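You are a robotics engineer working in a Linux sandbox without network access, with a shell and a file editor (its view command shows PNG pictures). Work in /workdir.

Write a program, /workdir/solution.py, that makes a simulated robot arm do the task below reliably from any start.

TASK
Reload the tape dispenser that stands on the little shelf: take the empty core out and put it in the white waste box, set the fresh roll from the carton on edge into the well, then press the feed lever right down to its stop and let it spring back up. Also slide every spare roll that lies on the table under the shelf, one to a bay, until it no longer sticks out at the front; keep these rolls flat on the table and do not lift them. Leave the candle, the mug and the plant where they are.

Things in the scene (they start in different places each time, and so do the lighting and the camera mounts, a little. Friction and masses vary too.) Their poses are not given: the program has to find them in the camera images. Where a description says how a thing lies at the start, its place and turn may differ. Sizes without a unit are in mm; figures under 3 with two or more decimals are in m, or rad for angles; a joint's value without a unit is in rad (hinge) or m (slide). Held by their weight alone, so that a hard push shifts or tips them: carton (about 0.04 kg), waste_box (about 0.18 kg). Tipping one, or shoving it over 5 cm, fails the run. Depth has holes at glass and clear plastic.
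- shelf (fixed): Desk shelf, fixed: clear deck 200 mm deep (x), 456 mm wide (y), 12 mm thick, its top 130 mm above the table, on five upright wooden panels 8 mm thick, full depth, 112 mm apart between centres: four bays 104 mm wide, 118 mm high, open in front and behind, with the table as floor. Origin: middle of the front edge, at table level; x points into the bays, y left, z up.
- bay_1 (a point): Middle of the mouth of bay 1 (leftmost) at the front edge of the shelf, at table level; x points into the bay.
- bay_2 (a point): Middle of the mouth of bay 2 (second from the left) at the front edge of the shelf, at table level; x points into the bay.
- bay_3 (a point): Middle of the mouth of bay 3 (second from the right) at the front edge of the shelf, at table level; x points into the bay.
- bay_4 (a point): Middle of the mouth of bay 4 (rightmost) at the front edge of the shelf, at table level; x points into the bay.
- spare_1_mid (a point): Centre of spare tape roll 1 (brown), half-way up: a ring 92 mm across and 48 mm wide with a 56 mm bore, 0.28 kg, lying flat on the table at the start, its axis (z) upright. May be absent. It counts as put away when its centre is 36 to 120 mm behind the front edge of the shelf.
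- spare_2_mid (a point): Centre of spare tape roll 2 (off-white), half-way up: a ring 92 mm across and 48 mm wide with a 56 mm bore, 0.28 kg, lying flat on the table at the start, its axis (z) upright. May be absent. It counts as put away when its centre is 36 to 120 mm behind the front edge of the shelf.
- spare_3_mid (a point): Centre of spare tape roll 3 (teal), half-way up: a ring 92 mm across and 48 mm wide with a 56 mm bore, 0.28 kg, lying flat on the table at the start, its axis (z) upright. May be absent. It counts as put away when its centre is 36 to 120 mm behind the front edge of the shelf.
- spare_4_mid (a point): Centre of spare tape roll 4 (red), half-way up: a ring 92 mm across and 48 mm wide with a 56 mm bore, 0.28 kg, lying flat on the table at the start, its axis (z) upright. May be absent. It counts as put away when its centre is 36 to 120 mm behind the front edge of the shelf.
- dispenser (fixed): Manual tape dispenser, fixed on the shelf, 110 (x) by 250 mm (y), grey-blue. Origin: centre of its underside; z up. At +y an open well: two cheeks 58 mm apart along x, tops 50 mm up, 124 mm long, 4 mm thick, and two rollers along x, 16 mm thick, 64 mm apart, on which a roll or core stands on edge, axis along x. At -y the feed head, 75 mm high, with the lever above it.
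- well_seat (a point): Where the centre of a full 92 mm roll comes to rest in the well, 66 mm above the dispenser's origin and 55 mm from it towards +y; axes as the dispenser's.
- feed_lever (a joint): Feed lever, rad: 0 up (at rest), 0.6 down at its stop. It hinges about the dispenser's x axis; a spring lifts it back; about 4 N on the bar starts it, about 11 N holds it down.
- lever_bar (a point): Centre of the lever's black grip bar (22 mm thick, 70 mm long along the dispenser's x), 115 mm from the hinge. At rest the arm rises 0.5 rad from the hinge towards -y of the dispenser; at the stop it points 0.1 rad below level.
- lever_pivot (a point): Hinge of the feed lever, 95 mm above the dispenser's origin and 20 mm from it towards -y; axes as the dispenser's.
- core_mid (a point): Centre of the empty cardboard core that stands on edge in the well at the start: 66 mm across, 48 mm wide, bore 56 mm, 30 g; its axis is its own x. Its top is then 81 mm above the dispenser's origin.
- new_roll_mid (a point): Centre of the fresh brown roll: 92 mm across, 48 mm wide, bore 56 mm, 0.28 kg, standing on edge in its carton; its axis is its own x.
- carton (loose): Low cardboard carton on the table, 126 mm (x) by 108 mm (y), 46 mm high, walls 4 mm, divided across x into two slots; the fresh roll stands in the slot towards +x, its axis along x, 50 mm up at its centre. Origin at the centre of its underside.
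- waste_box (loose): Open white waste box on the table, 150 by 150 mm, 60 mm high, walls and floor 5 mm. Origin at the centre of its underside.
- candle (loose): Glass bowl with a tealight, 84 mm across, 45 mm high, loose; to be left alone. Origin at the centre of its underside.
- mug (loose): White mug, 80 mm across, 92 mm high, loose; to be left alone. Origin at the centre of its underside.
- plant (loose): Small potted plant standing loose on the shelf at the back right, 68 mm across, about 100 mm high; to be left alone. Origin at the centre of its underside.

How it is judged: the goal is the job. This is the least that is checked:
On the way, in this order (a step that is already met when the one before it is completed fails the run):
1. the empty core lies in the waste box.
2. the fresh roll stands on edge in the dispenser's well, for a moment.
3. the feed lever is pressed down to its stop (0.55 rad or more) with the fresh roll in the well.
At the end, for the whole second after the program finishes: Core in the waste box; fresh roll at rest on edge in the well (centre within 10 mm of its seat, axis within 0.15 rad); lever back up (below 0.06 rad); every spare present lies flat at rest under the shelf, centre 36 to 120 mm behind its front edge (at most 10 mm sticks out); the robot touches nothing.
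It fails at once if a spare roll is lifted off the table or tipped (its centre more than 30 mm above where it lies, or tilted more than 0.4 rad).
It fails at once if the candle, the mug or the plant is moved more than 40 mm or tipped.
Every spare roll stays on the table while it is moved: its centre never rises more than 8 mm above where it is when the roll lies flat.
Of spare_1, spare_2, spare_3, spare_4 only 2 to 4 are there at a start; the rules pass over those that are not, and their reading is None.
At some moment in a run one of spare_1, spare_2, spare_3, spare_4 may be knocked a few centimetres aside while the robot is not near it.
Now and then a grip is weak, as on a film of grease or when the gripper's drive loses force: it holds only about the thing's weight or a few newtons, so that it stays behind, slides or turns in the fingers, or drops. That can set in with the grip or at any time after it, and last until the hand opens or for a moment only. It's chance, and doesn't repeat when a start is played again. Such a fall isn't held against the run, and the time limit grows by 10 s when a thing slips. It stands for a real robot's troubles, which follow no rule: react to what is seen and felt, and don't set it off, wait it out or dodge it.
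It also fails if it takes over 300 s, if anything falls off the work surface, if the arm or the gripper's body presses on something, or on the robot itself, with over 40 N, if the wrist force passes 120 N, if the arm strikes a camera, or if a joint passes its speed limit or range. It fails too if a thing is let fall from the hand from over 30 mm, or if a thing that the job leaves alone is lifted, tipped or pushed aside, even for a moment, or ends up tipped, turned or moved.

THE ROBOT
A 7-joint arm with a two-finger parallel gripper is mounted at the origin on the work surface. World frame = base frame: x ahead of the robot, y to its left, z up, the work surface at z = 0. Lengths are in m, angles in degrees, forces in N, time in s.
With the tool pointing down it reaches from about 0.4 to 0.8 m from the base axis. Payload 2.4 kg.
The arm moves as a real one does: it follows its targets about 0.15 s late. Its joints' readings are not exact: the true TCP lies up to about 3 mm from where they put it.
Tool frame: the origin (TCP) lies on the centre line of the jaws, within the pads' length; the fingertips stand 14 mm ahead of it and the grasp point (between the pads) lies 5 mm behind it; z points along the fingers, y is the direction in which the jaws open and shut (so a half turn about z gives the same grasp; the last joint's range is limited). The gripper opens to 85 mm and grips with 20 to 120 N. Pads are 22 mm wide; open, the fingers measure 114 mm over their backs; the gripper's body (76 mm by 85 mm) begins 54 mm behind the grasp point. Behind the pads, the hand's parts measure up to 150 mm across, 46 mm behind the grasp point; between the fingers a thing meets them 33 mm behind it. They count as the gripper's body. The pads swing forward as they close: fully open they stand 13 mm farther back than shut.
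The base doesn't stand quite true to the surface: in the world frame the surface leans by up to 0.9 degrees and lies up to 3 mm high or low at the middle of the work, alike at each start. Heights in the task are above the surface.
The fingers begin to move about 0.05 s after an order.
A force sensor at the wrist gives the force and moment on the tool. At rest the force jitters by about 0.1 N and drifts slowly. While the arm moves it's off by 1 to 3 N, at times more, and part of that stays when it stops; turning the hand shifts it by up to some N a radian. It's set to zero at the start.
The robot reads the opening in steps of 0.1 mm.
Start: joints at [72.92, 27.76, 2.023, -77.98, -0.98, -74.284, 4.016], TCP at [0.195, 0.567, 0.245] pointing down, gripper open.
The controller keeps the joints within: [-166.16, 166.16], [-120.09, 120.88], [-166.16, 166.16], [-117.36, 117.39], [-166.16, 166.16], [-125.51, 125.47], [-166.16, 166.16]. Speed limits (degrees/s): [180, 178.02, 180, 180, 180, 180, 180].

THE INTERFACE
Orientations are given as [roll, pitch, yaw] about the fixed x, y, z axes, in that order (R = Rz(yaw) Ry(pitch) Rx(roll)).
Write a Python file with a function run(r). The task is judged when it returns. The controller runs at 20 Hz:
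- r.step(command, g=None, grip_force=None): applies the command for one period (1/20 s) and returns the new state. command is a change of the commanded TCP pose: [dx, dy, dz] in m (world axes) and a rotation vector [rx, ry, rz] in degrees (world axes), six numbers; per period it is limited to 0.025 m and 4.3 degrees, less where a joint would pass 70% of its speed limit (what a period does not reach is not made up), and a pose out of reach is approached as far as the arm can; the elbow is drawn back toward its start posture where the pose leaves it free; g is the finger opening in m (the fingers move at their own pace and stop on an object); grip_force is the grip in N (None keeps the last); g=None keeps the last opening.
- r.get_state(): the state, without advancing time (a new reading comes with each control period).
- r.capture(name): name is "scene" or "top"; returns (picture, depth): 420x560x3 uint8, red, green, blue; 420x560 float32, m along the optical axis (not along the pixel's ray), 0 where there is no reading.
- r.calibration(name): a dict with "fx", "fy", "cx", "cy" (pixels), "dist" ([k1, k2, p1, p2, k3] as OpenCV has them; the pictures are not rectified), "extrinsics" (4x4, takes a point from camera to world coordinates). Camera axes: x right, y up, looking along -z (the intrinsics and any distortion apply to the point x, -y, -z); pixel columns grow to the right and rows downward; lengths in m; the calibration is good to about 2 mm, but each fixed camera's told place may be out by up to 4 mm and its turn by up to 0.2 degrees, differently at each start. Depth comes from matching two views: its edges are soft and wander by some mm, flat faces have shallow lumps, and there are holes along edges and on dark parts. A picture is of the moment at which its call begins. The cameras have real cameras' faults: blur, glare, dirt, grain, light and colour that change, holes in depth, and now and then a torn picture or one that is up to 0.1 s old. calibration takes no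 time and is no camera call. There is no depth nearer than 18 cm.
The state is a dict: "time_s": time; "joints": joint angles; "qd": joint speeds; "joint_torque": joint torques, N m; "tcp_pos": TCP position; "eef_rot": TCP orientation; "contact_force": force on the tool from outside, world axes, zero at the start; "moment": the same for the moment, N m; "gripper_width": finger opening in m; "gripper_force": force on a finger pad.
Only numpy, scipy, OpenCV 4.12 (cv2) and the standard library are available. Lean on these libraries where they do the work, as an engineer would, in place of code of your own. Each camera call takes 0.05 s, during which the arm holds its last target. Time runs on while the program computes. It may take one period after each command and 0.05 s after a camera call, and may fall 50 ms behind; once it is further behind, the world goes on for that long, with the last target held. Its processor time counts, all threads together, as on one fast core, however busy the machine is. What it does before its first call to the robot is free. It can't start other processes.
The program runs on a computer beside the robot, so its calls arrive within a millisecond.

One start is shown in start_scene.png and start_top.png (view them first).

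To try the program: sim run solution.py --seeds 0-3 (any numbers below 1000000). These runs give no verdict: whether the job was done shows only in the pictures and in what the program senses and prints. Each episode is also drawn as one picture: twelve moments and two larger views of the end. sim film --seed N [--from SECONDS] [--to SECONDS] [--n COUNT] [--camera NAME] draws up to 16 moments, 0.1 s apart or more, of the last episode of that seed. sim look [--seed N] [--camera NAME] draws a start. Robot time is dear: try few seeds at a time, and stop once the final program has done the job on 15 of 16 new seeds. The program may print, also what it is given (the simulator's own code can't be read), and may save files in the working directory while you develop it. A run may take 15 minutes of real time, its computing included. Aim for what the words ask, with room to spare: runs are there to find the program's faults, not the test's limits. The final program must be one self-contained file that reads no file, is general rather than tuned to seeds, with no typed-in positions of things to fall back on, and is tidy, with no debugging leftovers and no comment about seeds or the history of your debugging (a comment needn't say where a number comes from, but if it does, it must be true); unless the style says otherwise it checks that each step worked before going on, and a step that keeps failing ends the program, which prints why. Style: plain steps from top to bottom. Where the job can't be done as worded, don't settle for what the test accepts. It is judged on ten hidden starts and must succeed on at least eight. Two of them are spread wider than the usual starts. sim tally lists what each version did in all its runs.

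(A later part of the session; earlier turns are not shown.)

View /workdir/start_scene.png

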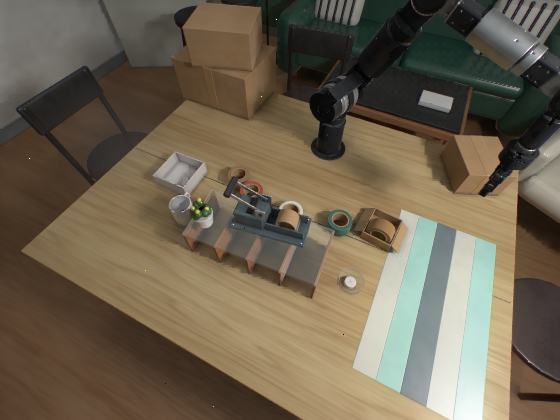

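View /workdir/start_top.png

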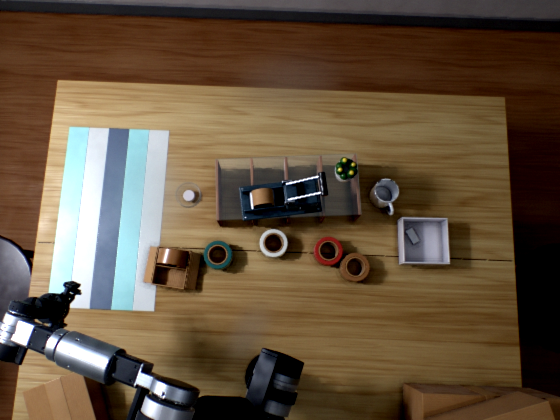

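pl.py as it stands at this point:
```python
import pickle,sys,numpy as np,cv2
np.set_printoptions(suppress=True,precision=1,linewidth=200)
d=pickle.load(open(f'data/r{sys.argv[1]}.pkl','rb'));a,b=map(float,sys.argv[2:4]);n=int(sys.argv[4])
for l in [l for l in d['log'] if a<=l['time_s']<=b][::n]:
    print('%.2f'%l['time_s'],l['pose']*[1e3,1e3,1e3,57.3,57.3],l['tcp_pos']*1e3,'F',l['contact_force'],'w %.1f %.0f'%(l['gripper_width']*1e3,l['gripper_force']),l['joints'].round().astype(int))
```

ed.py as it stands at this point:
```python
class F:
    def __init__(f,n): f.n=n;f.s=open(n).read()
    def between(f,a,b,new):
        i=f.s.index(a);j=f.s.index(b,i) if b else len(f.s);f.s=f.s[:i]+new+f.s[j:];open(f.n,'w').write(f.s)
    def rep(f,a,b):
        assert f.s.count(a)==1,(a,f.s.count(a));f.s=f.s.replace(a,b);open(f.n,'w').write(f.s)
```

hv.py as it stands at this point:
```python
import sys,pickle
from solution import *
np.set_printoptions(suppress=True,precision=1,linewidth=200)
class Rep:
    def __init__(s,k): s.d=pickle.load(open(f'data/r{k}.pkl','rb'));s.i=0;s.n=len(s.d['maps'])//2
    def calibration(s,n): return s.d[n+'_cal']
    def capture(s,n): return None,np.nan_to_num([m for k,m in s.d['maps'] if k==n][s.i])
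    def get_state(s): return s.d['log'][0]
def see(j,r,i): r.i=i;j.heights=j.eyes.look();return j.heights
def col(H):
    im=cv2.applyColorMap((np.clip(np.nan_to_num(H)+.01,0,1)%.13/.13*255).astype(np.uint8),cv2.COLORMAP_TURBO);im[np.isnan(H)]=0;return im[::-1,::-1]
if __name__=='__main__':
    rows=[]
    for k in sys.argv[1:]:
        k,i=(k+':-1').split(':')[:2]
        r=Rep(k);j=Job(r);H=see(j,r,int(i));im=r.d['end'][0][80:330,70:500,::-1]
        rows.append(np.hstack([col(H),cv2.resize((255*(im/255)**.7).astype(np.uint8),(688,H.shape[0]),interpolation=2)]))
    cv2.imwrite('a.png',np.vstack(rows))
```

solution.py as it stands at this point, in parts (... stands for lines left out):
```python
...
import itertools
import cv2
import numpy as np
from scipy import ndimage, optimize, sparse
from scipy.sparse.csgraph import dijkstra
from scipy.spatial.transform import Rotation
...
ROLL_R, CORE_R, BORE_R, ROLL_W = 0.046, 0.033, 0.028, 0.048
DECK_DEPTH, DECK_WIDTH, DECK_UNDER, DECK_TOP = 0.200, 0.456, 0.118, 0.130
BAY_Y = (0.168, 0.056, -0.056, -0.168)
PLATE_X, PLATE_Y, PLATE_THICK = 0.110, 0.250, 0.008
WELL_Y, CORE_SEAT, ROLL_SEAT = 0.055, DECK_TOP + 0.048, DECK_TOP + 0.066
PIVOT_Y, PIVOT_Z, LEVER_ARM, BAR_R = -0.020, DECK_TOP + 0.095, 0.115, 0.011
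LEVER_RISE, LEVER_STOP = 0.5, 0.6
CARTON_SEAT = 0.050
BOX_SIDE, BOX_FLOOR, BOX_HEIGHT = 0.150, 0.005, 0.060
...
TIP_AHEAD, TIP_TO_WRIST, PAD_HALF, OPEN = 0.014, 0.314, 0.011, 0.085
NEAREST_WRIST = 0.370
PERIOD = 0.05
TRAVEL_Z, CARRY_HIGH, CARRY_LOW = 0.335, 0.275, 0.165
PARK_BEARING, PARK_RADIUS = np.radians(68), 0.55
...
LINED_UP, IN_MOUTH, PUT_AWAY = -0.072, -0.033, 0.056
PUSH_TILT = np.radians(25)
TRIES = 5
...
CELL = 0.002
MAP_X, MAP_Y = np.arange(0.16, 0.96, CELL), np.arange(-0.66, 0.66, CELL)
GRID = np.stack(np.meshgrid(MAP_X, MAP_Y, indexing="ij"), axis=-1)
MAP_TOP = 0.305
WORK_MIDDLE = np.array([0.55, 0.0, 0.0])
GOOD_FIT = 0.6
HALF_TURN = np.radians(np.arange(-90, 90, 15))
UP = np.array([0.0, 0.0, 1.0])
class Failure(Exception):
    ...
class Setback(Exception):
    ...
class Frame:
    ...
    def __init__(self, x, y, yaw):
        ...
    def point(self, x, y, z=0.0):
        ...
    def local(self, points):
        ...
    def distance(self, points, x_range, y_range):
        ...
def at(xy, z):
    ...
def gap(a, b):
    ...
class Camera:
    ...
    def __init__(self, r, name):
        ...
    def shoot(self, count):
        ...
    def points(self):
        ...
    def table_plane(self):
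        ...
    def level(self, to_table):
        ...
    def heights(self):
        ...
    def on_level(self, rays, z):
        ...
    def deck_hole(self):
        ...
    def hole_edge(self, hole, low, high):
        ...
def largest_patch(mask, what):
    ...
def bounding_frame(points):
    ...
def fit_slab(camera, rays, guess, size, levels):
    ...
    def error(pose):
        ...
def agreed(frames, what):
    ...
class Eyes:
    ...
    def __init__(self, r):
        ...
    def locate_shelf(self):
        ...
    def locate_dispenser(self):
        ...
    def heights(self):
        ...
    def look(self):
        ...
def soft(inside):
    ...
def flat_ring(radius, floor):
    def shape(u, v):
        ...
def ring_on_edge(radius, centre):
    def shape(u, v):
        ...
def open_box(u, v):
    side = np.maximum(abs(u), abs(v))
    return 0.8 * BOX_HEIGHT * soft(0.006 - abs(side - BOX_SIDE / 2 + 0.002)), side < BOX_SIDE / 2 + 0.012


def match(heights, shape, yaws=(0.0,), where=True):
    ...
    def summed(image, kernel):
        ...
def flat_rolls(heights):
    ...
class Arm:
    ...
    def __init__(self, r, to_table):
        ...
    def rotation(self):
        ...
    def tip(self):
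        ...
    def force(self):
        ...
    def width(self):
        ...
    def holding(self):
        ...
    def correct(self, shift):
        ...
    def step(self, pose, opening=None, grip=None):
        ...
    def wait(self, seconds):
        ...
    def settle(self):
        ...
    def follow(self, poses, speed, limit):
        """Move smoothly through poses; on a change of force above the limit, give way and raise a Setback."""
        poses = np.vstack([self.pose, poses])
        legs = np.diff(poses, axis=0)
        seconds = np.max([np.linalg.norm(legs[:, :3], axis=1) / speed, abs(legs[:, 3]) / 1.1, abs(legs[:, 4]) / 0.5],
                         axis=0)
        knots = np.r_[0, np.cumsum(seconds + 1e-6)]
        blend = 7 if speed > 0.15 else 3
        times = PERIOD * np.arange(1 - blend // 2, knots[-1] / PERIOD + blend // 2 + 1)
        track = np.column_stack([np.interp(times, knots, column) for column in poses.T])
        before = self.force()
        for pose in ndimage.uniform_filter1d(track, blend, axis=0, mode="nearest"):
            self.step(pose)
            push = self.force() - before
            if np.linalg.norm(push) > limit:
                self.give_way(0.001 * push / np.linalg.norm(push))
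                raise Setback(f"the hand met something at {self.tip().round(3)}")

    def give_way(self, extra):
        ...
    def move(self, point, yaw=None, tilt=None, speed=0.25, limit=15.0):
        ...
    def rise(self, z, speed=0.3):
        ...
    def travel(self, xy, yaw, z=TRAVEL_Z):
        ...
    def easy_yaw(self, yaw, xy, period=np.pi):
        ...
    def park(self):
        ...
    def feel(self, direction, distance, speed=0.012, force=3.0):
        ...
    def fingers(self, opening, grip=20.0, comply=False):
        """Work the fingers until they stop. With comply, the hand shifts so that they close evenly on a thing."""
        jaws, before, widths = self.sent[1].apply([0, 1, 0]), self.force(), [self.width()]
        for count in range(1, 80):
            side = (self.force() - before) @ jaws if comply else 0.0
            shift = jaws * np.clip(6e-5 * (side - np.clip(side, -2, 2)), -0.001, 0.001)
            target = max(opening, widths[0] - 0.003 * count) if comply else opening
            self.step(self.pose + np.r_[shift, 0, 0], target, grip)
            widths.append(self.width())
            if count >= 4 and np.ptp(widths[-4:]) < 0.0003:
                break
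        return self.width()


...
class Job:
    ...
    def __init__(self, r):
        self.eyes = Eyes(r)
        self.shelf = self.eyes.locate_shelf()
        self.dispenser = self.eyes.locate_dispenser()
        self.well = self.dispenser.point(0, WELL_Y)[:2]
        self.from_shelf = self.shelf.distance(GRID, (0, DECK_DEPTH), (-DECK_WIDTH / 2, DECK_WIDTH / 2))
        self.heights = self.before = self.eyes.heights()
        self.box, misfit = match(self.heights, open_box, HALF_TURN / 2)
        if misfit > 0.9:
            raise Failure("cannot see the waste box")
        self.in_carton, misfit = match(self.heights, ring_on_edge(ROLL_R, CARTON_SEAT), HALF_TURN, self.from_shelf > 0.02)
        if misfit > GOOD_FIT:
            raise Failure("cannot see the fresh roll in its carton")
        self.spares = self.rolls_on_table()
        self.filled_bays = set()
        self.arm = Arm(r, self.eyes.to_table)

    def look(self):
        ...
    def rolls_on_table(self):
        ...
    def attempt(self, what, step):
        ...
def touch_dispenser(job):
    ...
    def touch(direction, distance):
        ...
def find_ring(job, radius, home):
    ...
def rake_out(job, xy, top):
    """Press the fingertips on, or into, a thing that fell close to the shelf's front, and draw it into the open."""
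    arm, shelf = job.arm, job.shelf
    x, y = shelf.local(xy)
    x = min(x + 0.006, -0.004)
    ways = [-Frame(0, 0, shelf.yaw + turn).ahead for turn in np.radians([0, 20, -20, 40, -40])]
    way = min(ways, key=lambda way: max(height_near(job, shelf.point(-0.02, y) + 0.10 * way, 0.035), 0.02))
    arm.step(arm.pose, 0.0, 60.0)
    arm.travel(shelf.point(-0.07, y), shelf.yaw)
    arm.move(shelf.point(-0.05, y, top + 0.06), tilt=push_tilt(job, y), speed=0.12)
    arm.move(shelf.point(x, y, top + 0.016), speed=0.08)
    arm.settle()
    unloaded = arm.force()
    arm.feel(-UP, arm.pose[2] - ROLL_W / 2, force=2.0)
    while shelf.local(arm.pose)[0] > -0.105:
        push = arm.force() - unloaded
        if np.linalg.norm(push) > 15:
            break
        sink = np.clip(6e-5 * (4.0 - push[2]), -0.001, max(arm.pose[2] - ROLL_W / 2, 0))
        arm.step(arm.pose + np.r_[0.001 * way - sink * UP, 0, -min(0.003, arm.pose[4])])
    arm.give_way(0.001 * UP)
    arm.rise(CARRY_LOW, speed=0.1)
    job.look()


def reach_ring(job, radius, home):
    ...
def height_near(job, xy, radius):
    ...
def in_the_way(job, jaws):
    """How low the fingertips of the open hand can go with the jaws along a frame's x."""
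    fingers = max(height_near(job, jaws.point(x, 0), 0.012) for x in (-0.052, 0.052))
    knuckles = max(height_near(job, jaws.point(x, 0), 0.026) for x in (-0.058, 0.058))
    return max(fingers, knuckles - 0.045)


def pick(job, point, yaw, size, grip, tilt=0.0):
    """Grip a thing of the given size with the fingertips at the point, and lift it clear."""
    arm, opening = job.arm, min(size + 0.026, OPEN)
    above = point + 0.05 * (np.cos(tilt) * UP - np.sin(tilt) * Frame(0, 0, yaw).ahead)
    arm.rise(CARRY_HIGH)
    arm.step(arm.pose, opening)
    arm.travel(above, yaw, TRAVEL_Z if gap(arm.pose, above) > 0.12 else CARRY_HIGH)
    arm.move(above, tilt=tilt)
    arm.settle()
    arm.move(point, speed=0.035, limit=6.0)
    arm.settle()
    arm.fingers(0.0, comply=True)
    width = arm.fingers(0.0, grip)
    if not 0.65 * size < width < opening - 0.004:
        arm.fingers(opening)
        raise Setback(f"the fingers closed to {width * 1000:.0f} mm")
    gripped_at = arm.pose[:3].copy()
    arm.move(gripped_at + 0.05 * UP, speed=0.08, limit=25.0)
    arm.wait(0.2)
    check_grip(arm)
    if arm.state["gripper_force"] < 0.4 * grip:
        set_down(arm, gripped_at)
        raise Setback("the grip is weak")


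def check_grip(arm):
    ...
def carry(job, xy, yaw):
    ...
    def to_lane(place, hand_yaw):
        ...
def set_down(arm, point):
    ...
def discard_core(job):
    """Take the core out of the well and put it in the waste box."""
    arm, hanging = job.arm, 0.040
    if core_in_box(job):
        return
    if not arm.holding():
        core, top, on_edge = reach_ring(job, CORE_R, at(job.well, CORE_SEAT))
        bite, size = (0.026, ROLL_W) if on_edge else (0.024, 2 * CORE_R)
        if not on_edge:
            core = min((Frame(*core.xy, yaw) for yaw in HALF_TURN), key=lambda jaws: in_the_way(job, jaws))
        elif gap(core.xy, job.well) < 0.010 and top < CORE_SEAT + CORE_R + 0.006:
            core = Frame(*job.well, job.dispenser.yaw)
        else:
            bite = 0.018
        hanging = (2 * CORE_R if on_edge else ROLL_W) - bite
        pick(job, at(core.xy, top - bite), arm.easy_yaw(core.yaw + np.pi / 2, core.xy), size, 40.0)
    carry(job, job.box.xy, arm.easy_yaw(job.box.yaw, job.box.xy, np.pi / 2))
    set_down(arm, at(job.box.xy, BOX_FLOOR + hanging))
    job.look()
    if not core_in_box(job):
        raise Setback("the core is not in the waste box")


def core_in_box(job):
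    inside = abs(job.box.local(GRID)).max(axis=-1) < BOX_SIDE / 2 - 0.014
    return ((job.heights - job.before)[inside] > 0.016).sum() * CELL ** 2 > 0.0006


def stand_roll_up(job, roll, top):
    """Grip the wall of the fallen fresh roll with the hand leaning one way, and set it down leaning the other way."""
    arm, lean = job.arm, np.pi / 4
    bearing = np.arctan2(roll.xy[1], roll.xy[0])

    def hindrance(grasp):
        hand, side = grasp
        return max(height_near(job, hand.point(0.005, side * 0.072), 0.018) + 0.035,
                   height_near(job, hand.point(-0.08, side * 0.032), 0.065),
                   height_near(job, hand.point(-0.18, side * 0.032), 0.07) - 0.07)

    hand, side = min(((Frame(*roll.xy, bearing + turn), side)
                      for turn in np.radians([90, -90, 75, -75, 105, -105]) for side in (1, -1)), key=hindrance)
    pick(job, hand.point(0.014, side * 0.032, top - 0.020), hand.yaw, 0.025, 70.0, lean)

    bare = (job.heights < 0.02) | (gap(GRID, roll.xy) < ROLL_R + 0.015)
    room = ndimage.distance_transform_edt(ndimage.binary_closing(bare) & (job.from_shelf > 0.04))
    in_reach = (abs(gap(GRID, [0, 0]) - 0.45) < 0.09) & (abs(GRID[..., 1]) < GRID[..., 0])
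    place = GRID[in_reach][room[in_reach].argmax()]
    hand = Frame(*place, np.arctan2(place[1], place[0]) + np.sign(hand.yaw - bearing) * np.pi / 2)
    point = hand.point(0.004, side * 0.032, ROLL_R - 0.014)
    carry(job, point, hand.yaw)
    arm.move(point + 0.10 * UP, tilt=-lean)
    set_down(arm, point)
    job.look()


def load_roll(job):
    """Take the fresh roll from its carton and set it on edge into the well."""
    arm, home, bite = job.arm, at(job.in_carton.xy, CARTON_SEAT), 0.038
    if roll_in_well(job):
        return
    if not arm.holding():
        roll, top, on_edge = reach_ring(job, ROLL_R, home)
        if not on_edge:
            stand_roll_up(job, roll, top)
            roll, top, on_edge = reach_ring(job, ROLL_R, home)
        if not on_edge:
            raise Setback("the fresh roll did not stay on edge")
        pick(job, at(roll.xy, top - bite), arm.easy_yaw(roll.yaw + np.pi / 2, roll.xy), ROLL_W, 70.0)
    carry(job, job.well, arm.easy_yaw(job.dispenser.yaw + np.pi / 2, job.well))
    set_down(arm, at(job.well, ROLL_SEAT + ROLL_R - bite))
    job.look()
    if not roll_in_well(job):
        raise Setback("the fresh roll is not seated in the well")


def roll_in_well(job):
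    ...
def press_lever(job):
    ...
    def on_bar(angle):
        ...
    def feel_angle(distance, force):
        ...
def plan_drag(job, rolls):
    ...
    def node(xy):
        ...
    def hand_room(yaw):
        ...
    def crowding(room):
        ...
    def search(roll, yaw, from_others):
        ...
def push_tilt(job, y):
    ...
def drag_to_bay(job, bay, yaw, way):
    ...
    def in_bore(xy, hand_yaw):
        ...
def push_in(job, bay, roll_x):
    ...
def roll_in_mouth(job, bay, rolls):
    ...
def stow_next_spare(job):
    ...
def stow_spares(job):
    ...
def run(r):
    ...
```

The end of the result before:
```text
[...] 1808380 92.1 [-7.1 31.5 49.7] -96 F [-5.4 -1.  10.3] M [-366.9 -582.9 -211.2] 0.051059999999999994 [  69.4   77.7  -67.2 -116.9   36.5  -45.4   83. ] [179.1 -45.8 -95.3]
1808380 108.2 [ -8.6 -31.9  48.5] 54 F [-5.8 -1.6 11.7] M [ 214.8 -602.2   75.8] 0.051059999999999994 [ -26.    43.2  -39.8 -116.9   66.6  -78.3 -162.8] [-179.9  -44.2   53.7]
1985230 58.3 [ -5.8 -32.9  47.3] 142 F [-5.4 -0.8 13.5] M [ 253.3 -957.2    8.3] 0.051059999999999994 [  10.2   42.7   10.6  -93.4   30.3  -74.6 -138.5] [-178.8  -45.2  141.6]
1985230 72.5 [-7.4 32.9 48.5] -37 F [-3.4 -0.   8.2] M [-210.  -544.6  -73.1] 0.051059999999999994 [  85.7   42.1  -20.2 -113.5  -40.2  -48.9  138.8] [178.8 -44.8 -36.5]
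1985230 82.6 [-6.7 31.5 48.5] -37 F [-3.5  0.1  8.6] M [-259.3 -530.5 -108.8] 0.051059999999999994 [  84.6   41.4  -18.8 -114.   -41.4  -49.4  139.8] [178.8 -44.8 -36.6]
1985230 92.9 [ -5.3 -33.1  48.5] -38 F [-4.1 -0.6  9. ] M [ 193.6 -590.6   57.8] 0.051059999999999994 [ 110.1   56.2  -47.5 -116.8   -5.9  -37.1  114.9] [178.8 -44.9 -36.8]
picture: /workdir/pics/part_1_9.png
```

```bash
cd /workdir; python3 pl.py 2066394 58.5 66 6
```

View /workdir/pics/part_1_9.png

```text
58.54 [516.9  43.1  70.5   0.8  25. ] [513.5  42.7  96.7] F [ 0.1 -0.9  0.3] w 0.0 0 [  33   25  -25 -117   19  -17   -6]
58.84 [519.4  43.1  64.    0.8  25. ] [518.6  42.   79.5] F [ 0.1 -0.4 -0.4] w 0.0 0 [  30   27  -23 -117   20  -15   -8]
59.14 [519.4  43.1  64.    0.8  25. ] [516.5  43.5  78.9] F [ 0.2 -0.9 -0. ] w 0.0 0 [  32   27  -24 -117   23  -14  -10]
59.44 [519.4  43.1  62.8   0.8  25. ] [514.3  43.3  78.3] F [ 0.1 -1.1  0.1] w 0.0 0 [  32   28  -25 -117   25  -15  -11]
59.74 [519.4  43.1  59.2   0.8  25. ] [513.6  43.8  75. ] F [ 0.  -0.5  0.3] w 0.0 0 [  32   28  -25 -117   26  -14  -12]
60.04 [519.4  43.1  55.6   0.8  25. ] [513.4  42.7  71.4] F [-0.  -1.1  0.2] w 0.0 0 [  32   28  -25 -117   27  -14  -14]
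60.34 [519.4  43.1  52.    0.8  25. ] [513.3  43.   67.6] F [ 0.2 -0.7 -0.3] w 0.0 0 [  32   29  -25 -117   28  -14  -15]
60.64 [518.4  43.1  52.2   0.8  25. ] [513.4  43.   65.6] F [-2.6 -1.   8.3] w -0.0 4 [  32   29  -25 -117   29  -13  -16]
60.94 [513.7  44.8  52.1   0.8  24.1] [510.5  43.5  66. ] F [ 2.4 -1.4  2.2] w -0.0 1 [  32   29  -26 -117   29  -14  -16]
61.24 [508.   46.7  51.6   0.8  23.1] [504.7  45.5  65.9] F [ 2.4 -2.1  3.3] w -0.0 2 [  34   29  -26 -117   29  -15  -15]
61.54 [502.4  48.7  51.6   0.8  22.1] [499.4  47.8  65.9] F [ 3.6 -2.   4.3] w -0.0 2 [  35   29  -27 -117   28  -17  -14]
61.84 [496.7  50.7  51.8   0.8  21. ] [493.4  49.8  65.8] F [ 3.9 -1.1  4.1] w -0.0 2 [  36   29  -28 -117   28  -18  -13]
62.14 [491.   52.7  51.9   0.8  20. ] [487.6  51.7  65.9] F [ 3.5 -1.6  3.8] w -0.0 2 [  36   29  -29 -117   27  -19  -12]
62.44 [485.4  54.6  51.8   0.8  19. ] [481.8  53.7  65.9] F [ 3.4 -1.1  3.8] w -0.0 2 [  37   29  -29 -117   27  -21  -11]
62.74 [479.7  56.6  51.8   0.8  18. ] [476.2  55.7  65.9] F [ 3.4 -1.2  3. ] w -0.0 2 [  38   29  -30 -117   27  -22  -11]
63.04 [474.   58.6  51.7   0.8  16.9] [470.7  57.6  65.8] F [ 3.1 -1.3  3.6] w -0.0 2 [  39   29  -30 -117   26  -23  -10]
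63.34 [468.4  60.6  51.7   0.8  15.9] [465.   59.6  65.8] F [ 3.7 -1.2  3.9] w -0.0 2 [  40   29  -31 -117   26  -24   -9]
63.64 [462.7  62.6  51.8   0.8  14.9] [459.4  61.3  65.8] F [ 4.  -1.6  3.5] w -0.0 2 [  40   29  -31 -117   26  -25   -9]
63.94 [457.   64.5  51.9   0.8  13.8] [453.5  63.3  65.7] F [ 4.3 -1.9  3.5] w -0.0 2 [  41   29  -32 -117   25  -27   -8]
64.24 [451.4  66.5  51.7   0.8  12.8] [447.5  65.5  65.7] F [ 3.3 -2.   2.7] w -0.0 1 [  42   29  -32 -117   25  -28   -7]
64.54 [446.1  67.   51.1   0.8  12.1] [442.2  67.4  65.8] F [ 2.4 -1.2  1.6] w -0.0 1 [  42   29  -32 -116   25  -29   -7]
64.84 [443.   66.9  65.7   0.8  12.1] [438.4  67.3  68.1] F [-0.2 -0.9 -0.6] w 0.0 0 [  43   29  -33 -117   25  -30   -7]
65.14 [436.7  66.8  95.1   0.8  12.1] [433.4  67.1  95.7] F [-0.2 -0.9  0.3] w 0.0 0 [  47   26  -37 -116   22  -33   -4]
65.44 [430.4  66.7 124.4   0.8  12.1] [427.7  67.6 125.2] F [-0.2 -0.9 -0.5] w 0.0 0 [  51   23  -40 -115   19  -37   -1]
65.74 [424.1  66.7 153.7   0.8  12.1] [421.8  67.7 154.5] F [ 0.4 -0.9 -0. ] w 0.0 0 [  55   20  -44 -114   16  -41    2]
```

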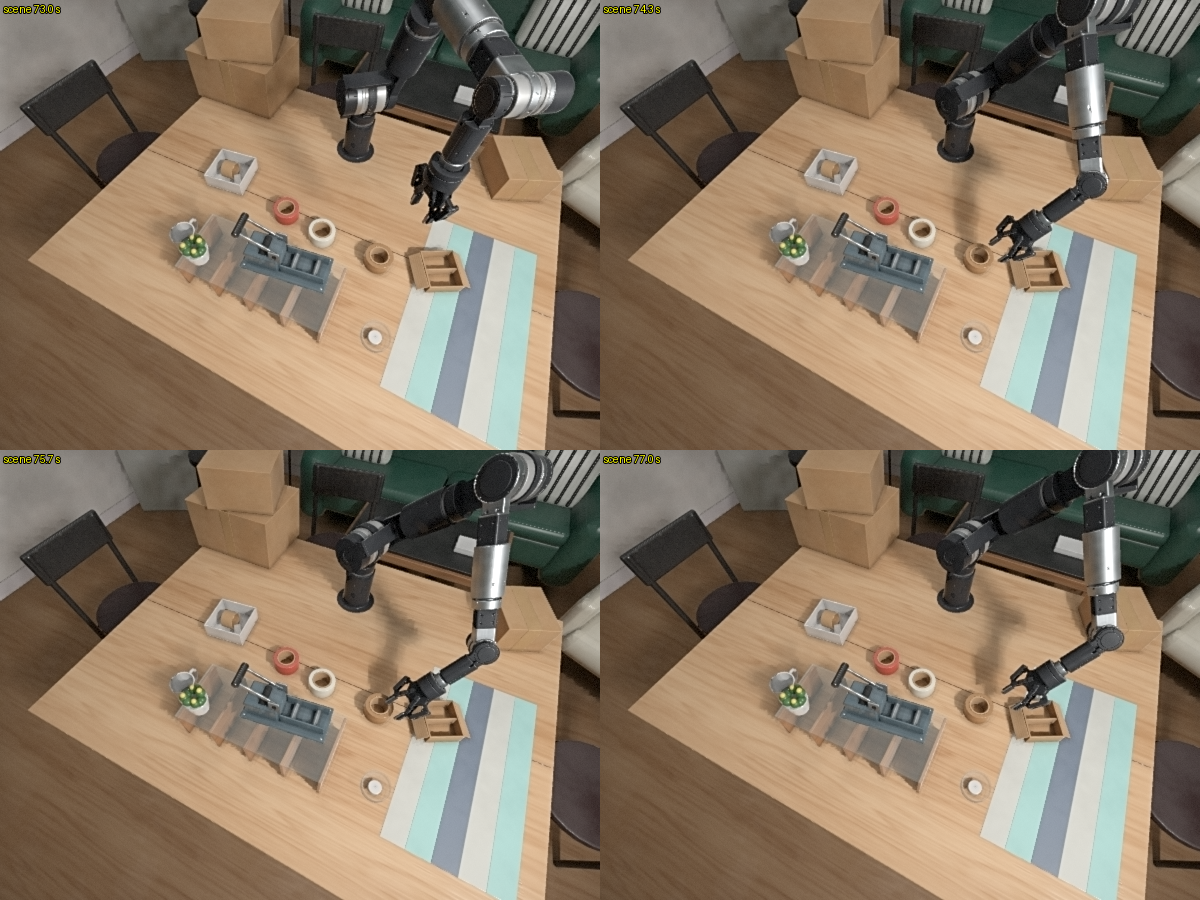

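```bash
cd /workdir; python3 - <<'E'
from ed import F
f=F('solution.py')
f.between("def stand_roll_up","def load_roll",'''def stand_roll_up(job, roll, top):
    """Stand a fallen fresh roll on edge: pinched off centre, where it just fits the jaws, it swings upright as it rises."""
    arm, lean, z = job.arm, np.radians(20), top - ROLL_W + 0.009
    bearing = np.arctan2(roll.xy[1], roll.xy[0])

    def hindrance(hand):
        jaws = [Frame(*hand.point(x, 0)[:2], hand.yaw + np.pi / 2) for x in (-0.036, -0.05)]
        return max(*(in_the_way(job, frame) for frame in jaws), height_near(job, hand.point(-0.09, 0), 0.05) - 0.06,
                   z + 0.001 * abs(abs(hand.yaw - bearing) - np.pi / 2))

    hand = min((Frame(*roll.xy, bearing + turn) for turn in np.radians(np.arange(-135, 136, 15))), key=hindrance)
    arm.step(arm.pose, OPEN)
    arm.travel(hand.point(-0.04, 0), hand.yaw)
    arm.move(hand.point(-0.04, 0, top + 0.02), tilt=lean, speed=0.15)
    arm.settle()
    arm.move(hand.point(-0.04, 0, z), speed=0.03, limit=6.0)
    arm.settle()
    arm.move(hand.point(-0.019, 0, z), speed=0.02, limit=8.0)
    arm.wait(0.2)
    if arm.fingers(0.06, 40.0) < 0.07:
        arm.fingers(OPEN)
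        raise Setback("the flat roll slid out of the pinch")
    arm.move(hand.point(-0.005, 0, z + 0.07), tilt=0.0, speed=0.04)

    bare = (job.heights < 0.02) | (gap(GRID, roll.xy) < ROLL_R + 0.015)
    room = ndimage.distance_transform_edt(ndimage.binary_closing(bare) & (job.from_shelf > 0.04)) * CELL
    in_reach = (gap(GRID, [0, 0]) > NEAREST_WRIST) & (job.shelf.local(GRID)[..., 0] < -0.1)
    place = GRID[in_reach][(np.minimum(room, 0.075) - 0.05 * gap(GRID, roll.xy))[in_reach].argmax()]
    carry(job, place, arm.easy_yaw(hand.yaw, place, np.pi / 4))
    set_down(arm, at(place, 0.052))
    job.look()


''')
f.rep("size, grip, tilt=0.0)","size, grip)")
f.between("    above = point + 0.05 * (np","    arm.rise(CARRY_HIGH)","")
f.rep("arm.travel(above, yaw, TRAVEL_Z if gap(arm.pose, above)","arm.travel(point, yaw, TRAVEL_Z if gap(arm.pose, point)")
f.rep("arm.move(above, tilt=tilt)","arm.move(point + 0.05 * UP)")
f.rep("on, or into, a thing","on a thing");f.rep("(4.0 - push[2])","(8.0 - push[2])");f.rep("np.linalg.norm(push) > 15:\n            break","np.linalg.norm(push) > 20:\n            break")
f.rep("if misfit > 0.9:\n            raise Failure(\"cannot see the waste","if misfit > 0.92:\n            raise Failure(\"cannot see the waste")
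f.rep("match(self.heights, open_box, HALF_TURN / 2)","match(self.heights, open_box, HALF_TURN / 2, self.from_shelf > BOX_SIDE / 2)")
f.rep("0.8 * BOX_HEIGHT","0.7 * BOX_HEIGHT")
f.rep("met something at {self.tip().round(3)}","met something at {(1000 * self.tip()).astype(int)} mm")
E
cat solution.py dbg.py drop.py > devdrop.py; sim run devdrop.py --seeds 0,7
```

```text
seed 0: ran (69.97 s, 5.52 s of it while the program computed)
  peaks (forces smoothed over 0.04 s; joint_speed as a share of its limit): {'wrist_N': 15.88, 'joint_speed': 0.3}
  printed:
    key 1985230
    0.0 __init__ None pk0
    17.4 touch_dispenser (array([-0.7,  3. , -1.8]), array([575.6, -36.9]), 3) pk12
    17.4 find_ring (array([644.9,  76.7]), -5, 211, True) pk0
    23.5 pick (0.047212, 41) pk6
    34.1 set_down 46.400000000000006 pk17
    35.7 find_ring (array([518.1, 279.4]), -29, 96, True) pk0
    setback while trying to set the fresh roll in the well: it slipped out of the fingers
    48.4 find_ring (array([516.7, 280.2]), -29, 96, True) pk0
    56.0 pick (0.047063999999999995, 72) pk3
    DROP 56.875 [-139.2  301.6] 0.16653685137983557
    setback while trying to set the fresh roll in the well: it slipped out of the fingers
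    setback while trying to set the fresh roll in the well: it is nowhere to be seen
    setback while trying to set the fresh roll in the well: it is nowhere to be seen
    setback while trying to set the fresh roll in the well: it is nowhere to be seen
    stopped: could not set the fresh roll in the well in 5 tries
    fronts []
seed 7: ran (106.63 s, 7.08 s of it while the program computed)
  peaks (forces smoothed over 0.04 s; joint_speed as a share of its limit): {'wrist_N': 34.92, 'joint_speed': 0.28}
  printed:
    key 1808380
    0.0 __init__ None pk0
    17.1 touch_dispenser (array([-2.3,  2.6, -1.8]), array([559.5, 121.2]), 4) pk11
    17.1 find_ring (array([621.8, 237. ]), 0, 211, True) pk0
    23.2 pick (0.047212, 41) pk6
    31.3 set_down 45.900000000000006 pk14
    33.0 find_ring (array([ 513.2, -422.3]), 1, 96, True) pk0
    43.6 pick (0.047063999999999995, 72) pk6
    DROP 45.5 [-149.1 -294.6] 0.16724568769066137
    setback while trying to set the fresh roll in the well: it slipped out of the fingers
    52.6 find_ring (array([ 291.8, -109.9]), 17, 48, False) pk0
    setback while trying to set the fresh roll in the well: the hand met something at [303 -94  10] mm
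    76.1 set_down 217.29999999999995 pk5
    setback while trying to set the fresh roll in the well: the fresh roll is not seated in the well
    80.1 find_ring (array([620.7, 217.7]), -17, 228, False) pk0
    setback while trying to set the fresh roll in the well: the hand met something at [617 229 236] mm
    100.5 set_down 214.90000000000003 pk4
    setback while trying to set the fresh roll in the well: the fresh roll is not seated in the well
    stopped: could not set the fresh roll in the well in 5 tries
    fronts []
seed 0 drawn, picture: /workdir/pics/film_35_0.png
seed 7 drawn, picture: /workdir/pics/film_35_7.png
2 run
```

```bash
cd /workdir; python3 pl.py 1808380 62 68 3 | cut -c1-130; python3 hv.py 1985230 1808380:3; sim film --seed 0 --from 56.7 --to 62 --n 12
```

View /workdir/a.png

```text
62.02 [ 315.1  -77.4   29.  -125.6   20. ] [322.6 -73.6  50.2] F [-2.  -0.4  0.3] w 85.0 0 [  44   43  -47 -117   19  -46  113]
62.17 [ 315.1  -77.4   24.5 -125.6   20. ] [322.6 -74.   45.9] F [-2.3 -0.6  0.3] w 85.0 0 [  44   44  -47 -117   20  -45  112]
62.33 [ 315.1  -77.4   20.  -125.6   20. ] [322.6 -74.6  41.7] F [-2.1 -0.9 -0. ] w 85.0 0 [  43   45  -47 -117   21  -45  112]
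62.48 [ 315.1  -77.4   15.5 -125.6   20. ] [322.5 -74.4  37.1] F [-2.1 -0.6  0.2] w 85.0 0 [  43   45  -46 -117   22  -44  111]
62.62 [ 315.1  -77.4   11.  -125.6   20. ] [322.5 -74.1  32.4] F [-1.9 -0.5  0.5] w 85.0 0 [  43   46  -46 -117   22  -44  111]
62.77 [ 315.1  -77.4    9.  -125.6   20. ] [322.4 -74.1  28.1] F [-2.4 -0.2  0.3] w 85.0 0 [  43   47  -46 -117   23  -44  110]
62.92 [ 315.1  -77.4    9.  -125.6   20. ] [322.3 -74.1  26.3] F [-2.3 -0.9  0.4] w 85.0 0 [  43   47  -46 -117   23  -43  110]
63.08 [ 314.5  -78.2    9.  -125.6   20. ] [322.3 -73.6  25.7] F [-2.2 -0.4  0.2] w 85.0 0 [  43   47  -46 -117   24  -43  110]
63.23 [ 312.7  -80.6    9.  -125.6   20. ] [319.9 -76.8  26.1] F [-2.  -1.1  0.2] w 85.0 0 [  43   48  -47 -117   25  -44  108]
63.38 [ 311.   -83.1    9.  -125.6   20. ] [317.9 -79.4  26.4] F [-1.9 -0.6  0.3] w 85.0 0 [  44   49  -48 -117   27  -44  106]
63.52 [ 309.3  -85.5    9.  -125.6   20. ] [316.2 -81.7  26.5] F [-2.2 -0.6  0.3] w 85.0 0 [  44   49  -49 -117   28  -44  105]
63.67 [ 307.5  -87.9    9.  -125.6   20. ] [314.4 -84.1  26.6] F [-2.2 -0.3  0.2] w 85.0 0 [  44   50  -51 -117   30  -44  103]
63.83 [ 305.8  -90.4    9.  -125.6   20. ] [312.7 -86.3  26.6] F [-1.8  0.8  0.3] w 85.0 0 [  45   51  -52 -117   31  -44  101]
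63.98 [ 304.   -92.8    9.  -125.6   20. ] [310.9 -88.8  26.7] F [-2.   0.5  0.1] w 85.0 0 [  45   52  -53 -117   33  -45   99]
64.12 [ 302.8  -94.4    9.  -125.6   20. ] [309.2 -91.3  26.8] F [-1.7  0.1 -0.1] w 85.0 0 [  45   53  -54 -117   34  -45   98]
64.28 [ 302.8  -94.4    9.  -125.6   20. ] [308.2 -92.9  26.9] F [-2.   0.4  0.1] w 85.0 0 [  45   54  -54 -117   35  -45   97]
64.42 [ 302.8  -94.4    9.  -125.6   20. ] [308.1 -92.8  26.8] F [-1.7  0.1  0.1] w 85.0 0 [  45   54  -55 -117   35  -45   96]
64.58 [ 302.8  -94.4    9.  -125.6   20. ] [308.1 -92.5  28.1] F [ 0.8 12.4 32.9] w 80.1 35 [  45   54  -55 -117   35  -45   96]
64.72 [ 302.8  -94.6    9.7 -125.6   19.8] [308.2 -92.5  28.1] F [ 0.6 12.1 32.1] w 79.9 35 [  45   54  -55 -117   35  -45   96]
64.88 [ 302.7  -94.5    9.6 -125.6   18.9] [308.2 -92.4  28.9] F [-2.4  1.   3.5] w 79.2 43 [  45   54  -55 -117   37  -46   95]
65.03 [ 302.7  -94.5    9.6 -125.6   18.9] [308.2 -92.9  28.9] F [ 1.5  9.2 22.5] w 79.0 47 [  45   54  -56 -117   38  -46   93]
65.17 [ 304.3  -92.4   17.2 -125.6   18.9] [308.1 -92.8  29.1] F [-0.9 -1.4 -1.5] w 79.0 45 [  46   54  -56 -117   38  -46   93]
65.33 [ 306.5  -89.2   28.6 -125.6   18.9] [307.8 -90.4  35.2] F [-2.4 -0.6 -2.9] w 78.9 45 [  46   54  -57 -117   38  -47   94]
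65.47 [ 308.8  -86.    39.9 -125.6   18.9] [311.7 -87.3  46.9] F [-1.8 -0.4 -2.9] w 78.9 45 [  48   53  -59 -116   37  -49   94]
65.62 [ 311.   -82.9   51.3 -125.6   18.9] [314.4 -83.8  58.3] F [-1.8 -0.8 -2.5] w 78.9 45 [  49   53  -60 -116   36  -51   95]
65.78 [ 312.7  -80.6   59.4 -125.6   18.9] [316.9 -80.5  69.5] F [-2.2 -0.5 -3. ] w 78.9 45 [  50   52  -61 -115   35  -52   96]
65.92 [ 312.7  -80.6   63.1 -125.6   18.3] [318.6 -78.6  76.2] F [-2.1 -0.5 -2.8] w 78.9 45 [  50   52  -62 -114   35  -53   96]
66.08 [ 312.7  -80.6   76.8 -125.6   15.8] [318.9 -78.   82. ] F [-2.7 -0.7 -3.5] w 78.9 45 [  51   51  -63 -114   35  -54   96]
66.22 [ 312.7  -80.6   99.6 -125.6   11.7] [319.5 -78.   96.9] F [-2.8 -0.7 -3.8] w 78.9 45 [  51   48  -64 -115   35  -55   95]
66.38 [ 312.7  -80.6  123.6 -125.6    7.4] [319.7 -77.9 119.3] F [-2.5 -0.  -3.4] w 78.9 45 [  51   43  -67 -115   35  -56   93]
66.53 [ 313.1  -79.3  146.6 -125.5    3.3] [318.3 -77.8 142.6] F [-2.9 -0.8 -2.6] w 78.9 45 [  51   39  -69 -115   34  -58   91]
66.67 [ 317.1  -66.6  161.  -124.     0.7] [319.4 -75.1 164.5] F [-2.4 -2.2 -2.4] w 78.9 45 [  52   35  -72 -114   34  -60   91]
66.83 [ 325.3  -40.5  165.  -121.    -0. ] [323.6 -62.3 178. ] F [-2.8 -1.7 -2.2] w 78.9 45 [  55   33  -73 -113   34  -61   91]
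66.97 [ 335.1   -9.   165.  -117.4   -0. ] [331.9 -37.  182.4] F [-2.2 -0.8 -2.5] w 78.9 45 [  59   32  -73 -113   35  -62   91]
67.12 [ 345.    22.5  165.  -113.8   -0. ] [341.7  -6.4 182.8] F [-1.9 -1.4 -3.5] w 78.9 45 [  62   33  -72 -111   35  -63   92]
67.28 [ 354.8   54.   165.  -110.2   -0. ] [351.7  25.  182.5] F [-2.4 -1.8 -2.4] w 78.9 45 [  65   34  -71 -110   36  -63   93]
67.42 [ 364.7   85.5  165.  -106.5   -0. ] [362.1  57.4 181.8] F [-3.3 -1.3 -2.6] w 78.9 45 [  67   35  -69 -108   36  -64   94]
67.58 [ 374.6  117.   165.  -102.9   -0. ] [372.3  90.1 180.7] F [-2.5 -1.4 -2.8] w 78.9 45 [  69   36  -67 -106   36  -64   95]
67.72 [384.4 148.5 165.  -99.3  -0. ] [382.2 122.1 180. ] F [-2.2 -1.3 -2.9] w 78.9 45 [  70   36  -64 -104   36  -65   96]
67.88 [394.3 180.  165.  -95.6  -0. ] [391.9 153.6 179.5] F [-2.5 -2.4 -2.5] w 78.9 45 [  70   36  -61 -101   34  -65   97]
picture: /workdir/pics/part_2_0.png
```

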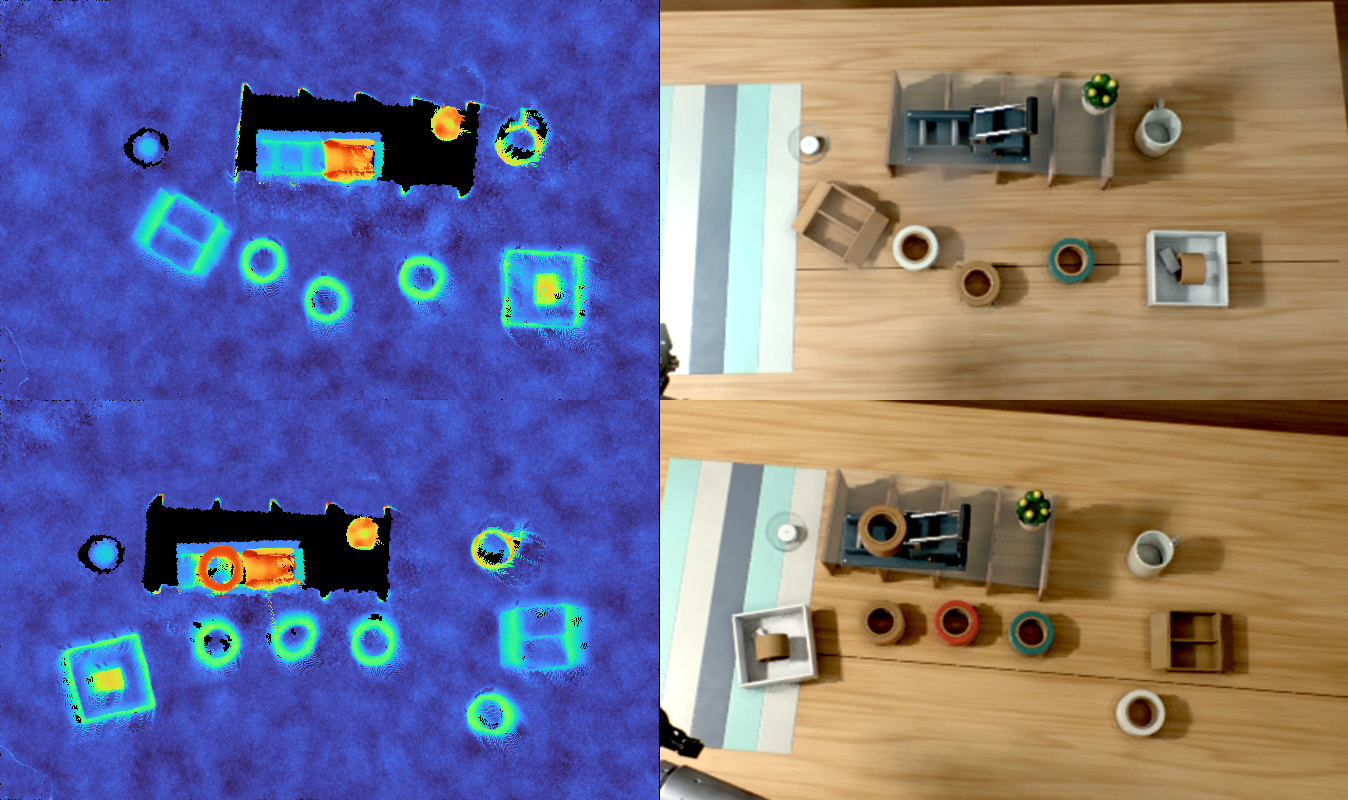

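```bash
cd /workdir; python3 - <<'E'
from ed import F
f=F('solution.py')
f.between("def stand_roll_up","    bearing = np.arctan2(roll",'''def pinch_flat_roll(job, roll, top):
    """Lift a fresh roll that fell flat. It is wider than the jaws, so the leaning hand pinches it off centre."""
    arm, lean, z = job.arm, np.radians(30), top - ROLL_W + 0.010
''')
f.between("    arm.move(hand.point(-0.019","def load_roll",'''    arm.move(hand.point(-0.016, 0, z), speed=0.02, limit=8.0)
    arm.move(hand.point(-0.017, 0, z + 0.002))
    if arm.fingers(0.06, 40.0) < 0.07:
        arm.fingers(OPEN)
        raise Setback("the flat roll slid out of the pinch")
    arm.move(hand.point(-0.017, 0, z + 0.07), speed=0.06, limit=50.0)


def set_on_edge(job):
    """Take the pinched roll to a free place, lean the hand the other way and set the roll down on edge."""
    arm = job.arm
    bare = (job.heights < 0.02) | (gap(GRID, Frame(*arm.pose[[0, 1, 3]]).point(0.017, 0)) < ROLL_R + 0.015)
    room = ndimage.distance_transform_edt(ndimage.binary_closing(bare) & (job.from_shelf > 0.04)) * CELL
    in_reach = (gap(GRID, [0, 0]) > NEAREST_WRIST) & (job.shelf.local(GRID)[..., 0] < -0.11)
    place = GRID[in_reach][(np.minimum(room, 0.075) - 0.05 * gap(GRID, arm.pose))[in_reach].argmax()]
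    hand = Frame(*place, job.shelf.yaw + np.copysign(np.pi / 2, place[1]))
    point = hand.point(-0.015, 0, 0.074)
    carry(job, point, hand.yaw)
    arm.move(point + 0.06 * UP, tilt=np.radians(-52))
    set_down(arm, point)
    job.look()


''')
f.between("        if not on_edge:\n            stand_roll_up","    carry(job, job.well",'''        if not on_edge:
            pinch_flat_roll(job, roll, top)
    if arm.holding() and arm.width() > ROLL_W + 0.015:
        set_on_edge(job)
        roll, top, on_edge = reach_ring(job, ROLL_R, home)
        if not on_edge:
            raise Setback("the fresh roll did not stay on edge")
    if not arm.holding():
        pick(job, at(roll.xy, top - bite), arm.easy_yaw(roll.yaw + np.pi / 2, roll.xy), ROLL_W, 70.0)
''')
E
cat solution.py dbg.py drop.py > devdrop.py; sim run devdrop.py --seeds 7,9
```

```text
seed 7: ran (107.07 s, 5.97 s of it while the program computed)
  peaks (forces smoothed over 0.04 s; joint_speed as a share of its limit): {'wrist_N': 14.97, 'joint_speed': 0.47}
  printed:
    key 1808380
    0.0 __init__ None pk0
    17.2 touch_dispenser (array([-2.3,  2.6, -1.8]), array([559.5, 121.2]), 4) pk11
    17.2 find_ring (array([621.8, 237. ]), 0, 211, True) pk0
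    23.3 pick (0.047212, 41) pk6
    31.4 set_down 45.900000000000006 pk14
    33.1 find_ring (array([ 512.8, -422.9]), 2, 96, True) pk0
    43.7 pick (0.047063999999999995, 72) pk5
    DROP 45.5917 [-149.1 -294.9] 0.16724729800535554
    setback while trying to set the fresh roll in the well: it slipped out of the fingers
    52.7 find_ring (array([ 291.3, -107.7]), 17, 48, False) pk0
    77.8 set_down 67.3 pk9
    81.6 find_ring (array([ 349.3, -132.8]), -94, 92, True) pk0
    91.3 pick (0.047063999999999995, 72) pk8
    102.0 set_down 204.2 pk11
    done: dispenser reloaded, 0 spare rolls put away
    fronts []
seed 9: ran (130.81 s, 6.71 s of it while the program computed)
  peaks (forces smoothed over 0.04 s; joint_speed as a share of its limit): {'wrist_N': 18.19, 'joint_speed': 0.44}
  printed:
    key 1917572
    0.0 __init__ None pk0
    17.2 touch_dispenser (array([ 0.8,  4.2, -1.6]), array([596.2, -43.5]), 2) pk9
    17.2 find_ring (array([646. ,  79.4]), 5, 211, True) pk0
    28.6 set_down 178.6 pk9
    setback while trying to put the core in the waste box: the grip is weak
    31.9 find_ring (array([647.5,  80.4]), 7, 211, True) pk0
    39.6 pick (0.047063999999999995, 46) pk2
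    49.9 set_down 46.400000000000006 pk19
    51.5 find_ring (array([443.9, 463.3]), 30, 96, True) pk0
    setback while trying to set the fresh roll in the well: it slipped out of the fingers
    63.4 find_ring (array([445. , 463.7]), 29, 96, True) pk0
    70.6 pick (0.047063999999999995, 72) pk5
    setback while trying to set the fresh roll in the well: toppled
    79.3 find_ring (array([459.6, 258.3]), -17, 48, False) pk0
    103.1 set_down 67.5 pk7
    106.8 find_ring (array([464.2, 253.6]), -89, 92, True) pk0
    116.3 pick (0.047063999999999995, 72) pk4
    125.3 set_down 205.5 pk5
    done: dispenser reloaded, 0 spare rolls put away
    fronts []
seed 7 drawn, picture: /workdir/pics/film_37_7.png
seed 9 drawn, picture: /workdir/pics/film_37_9.png
2 run
```

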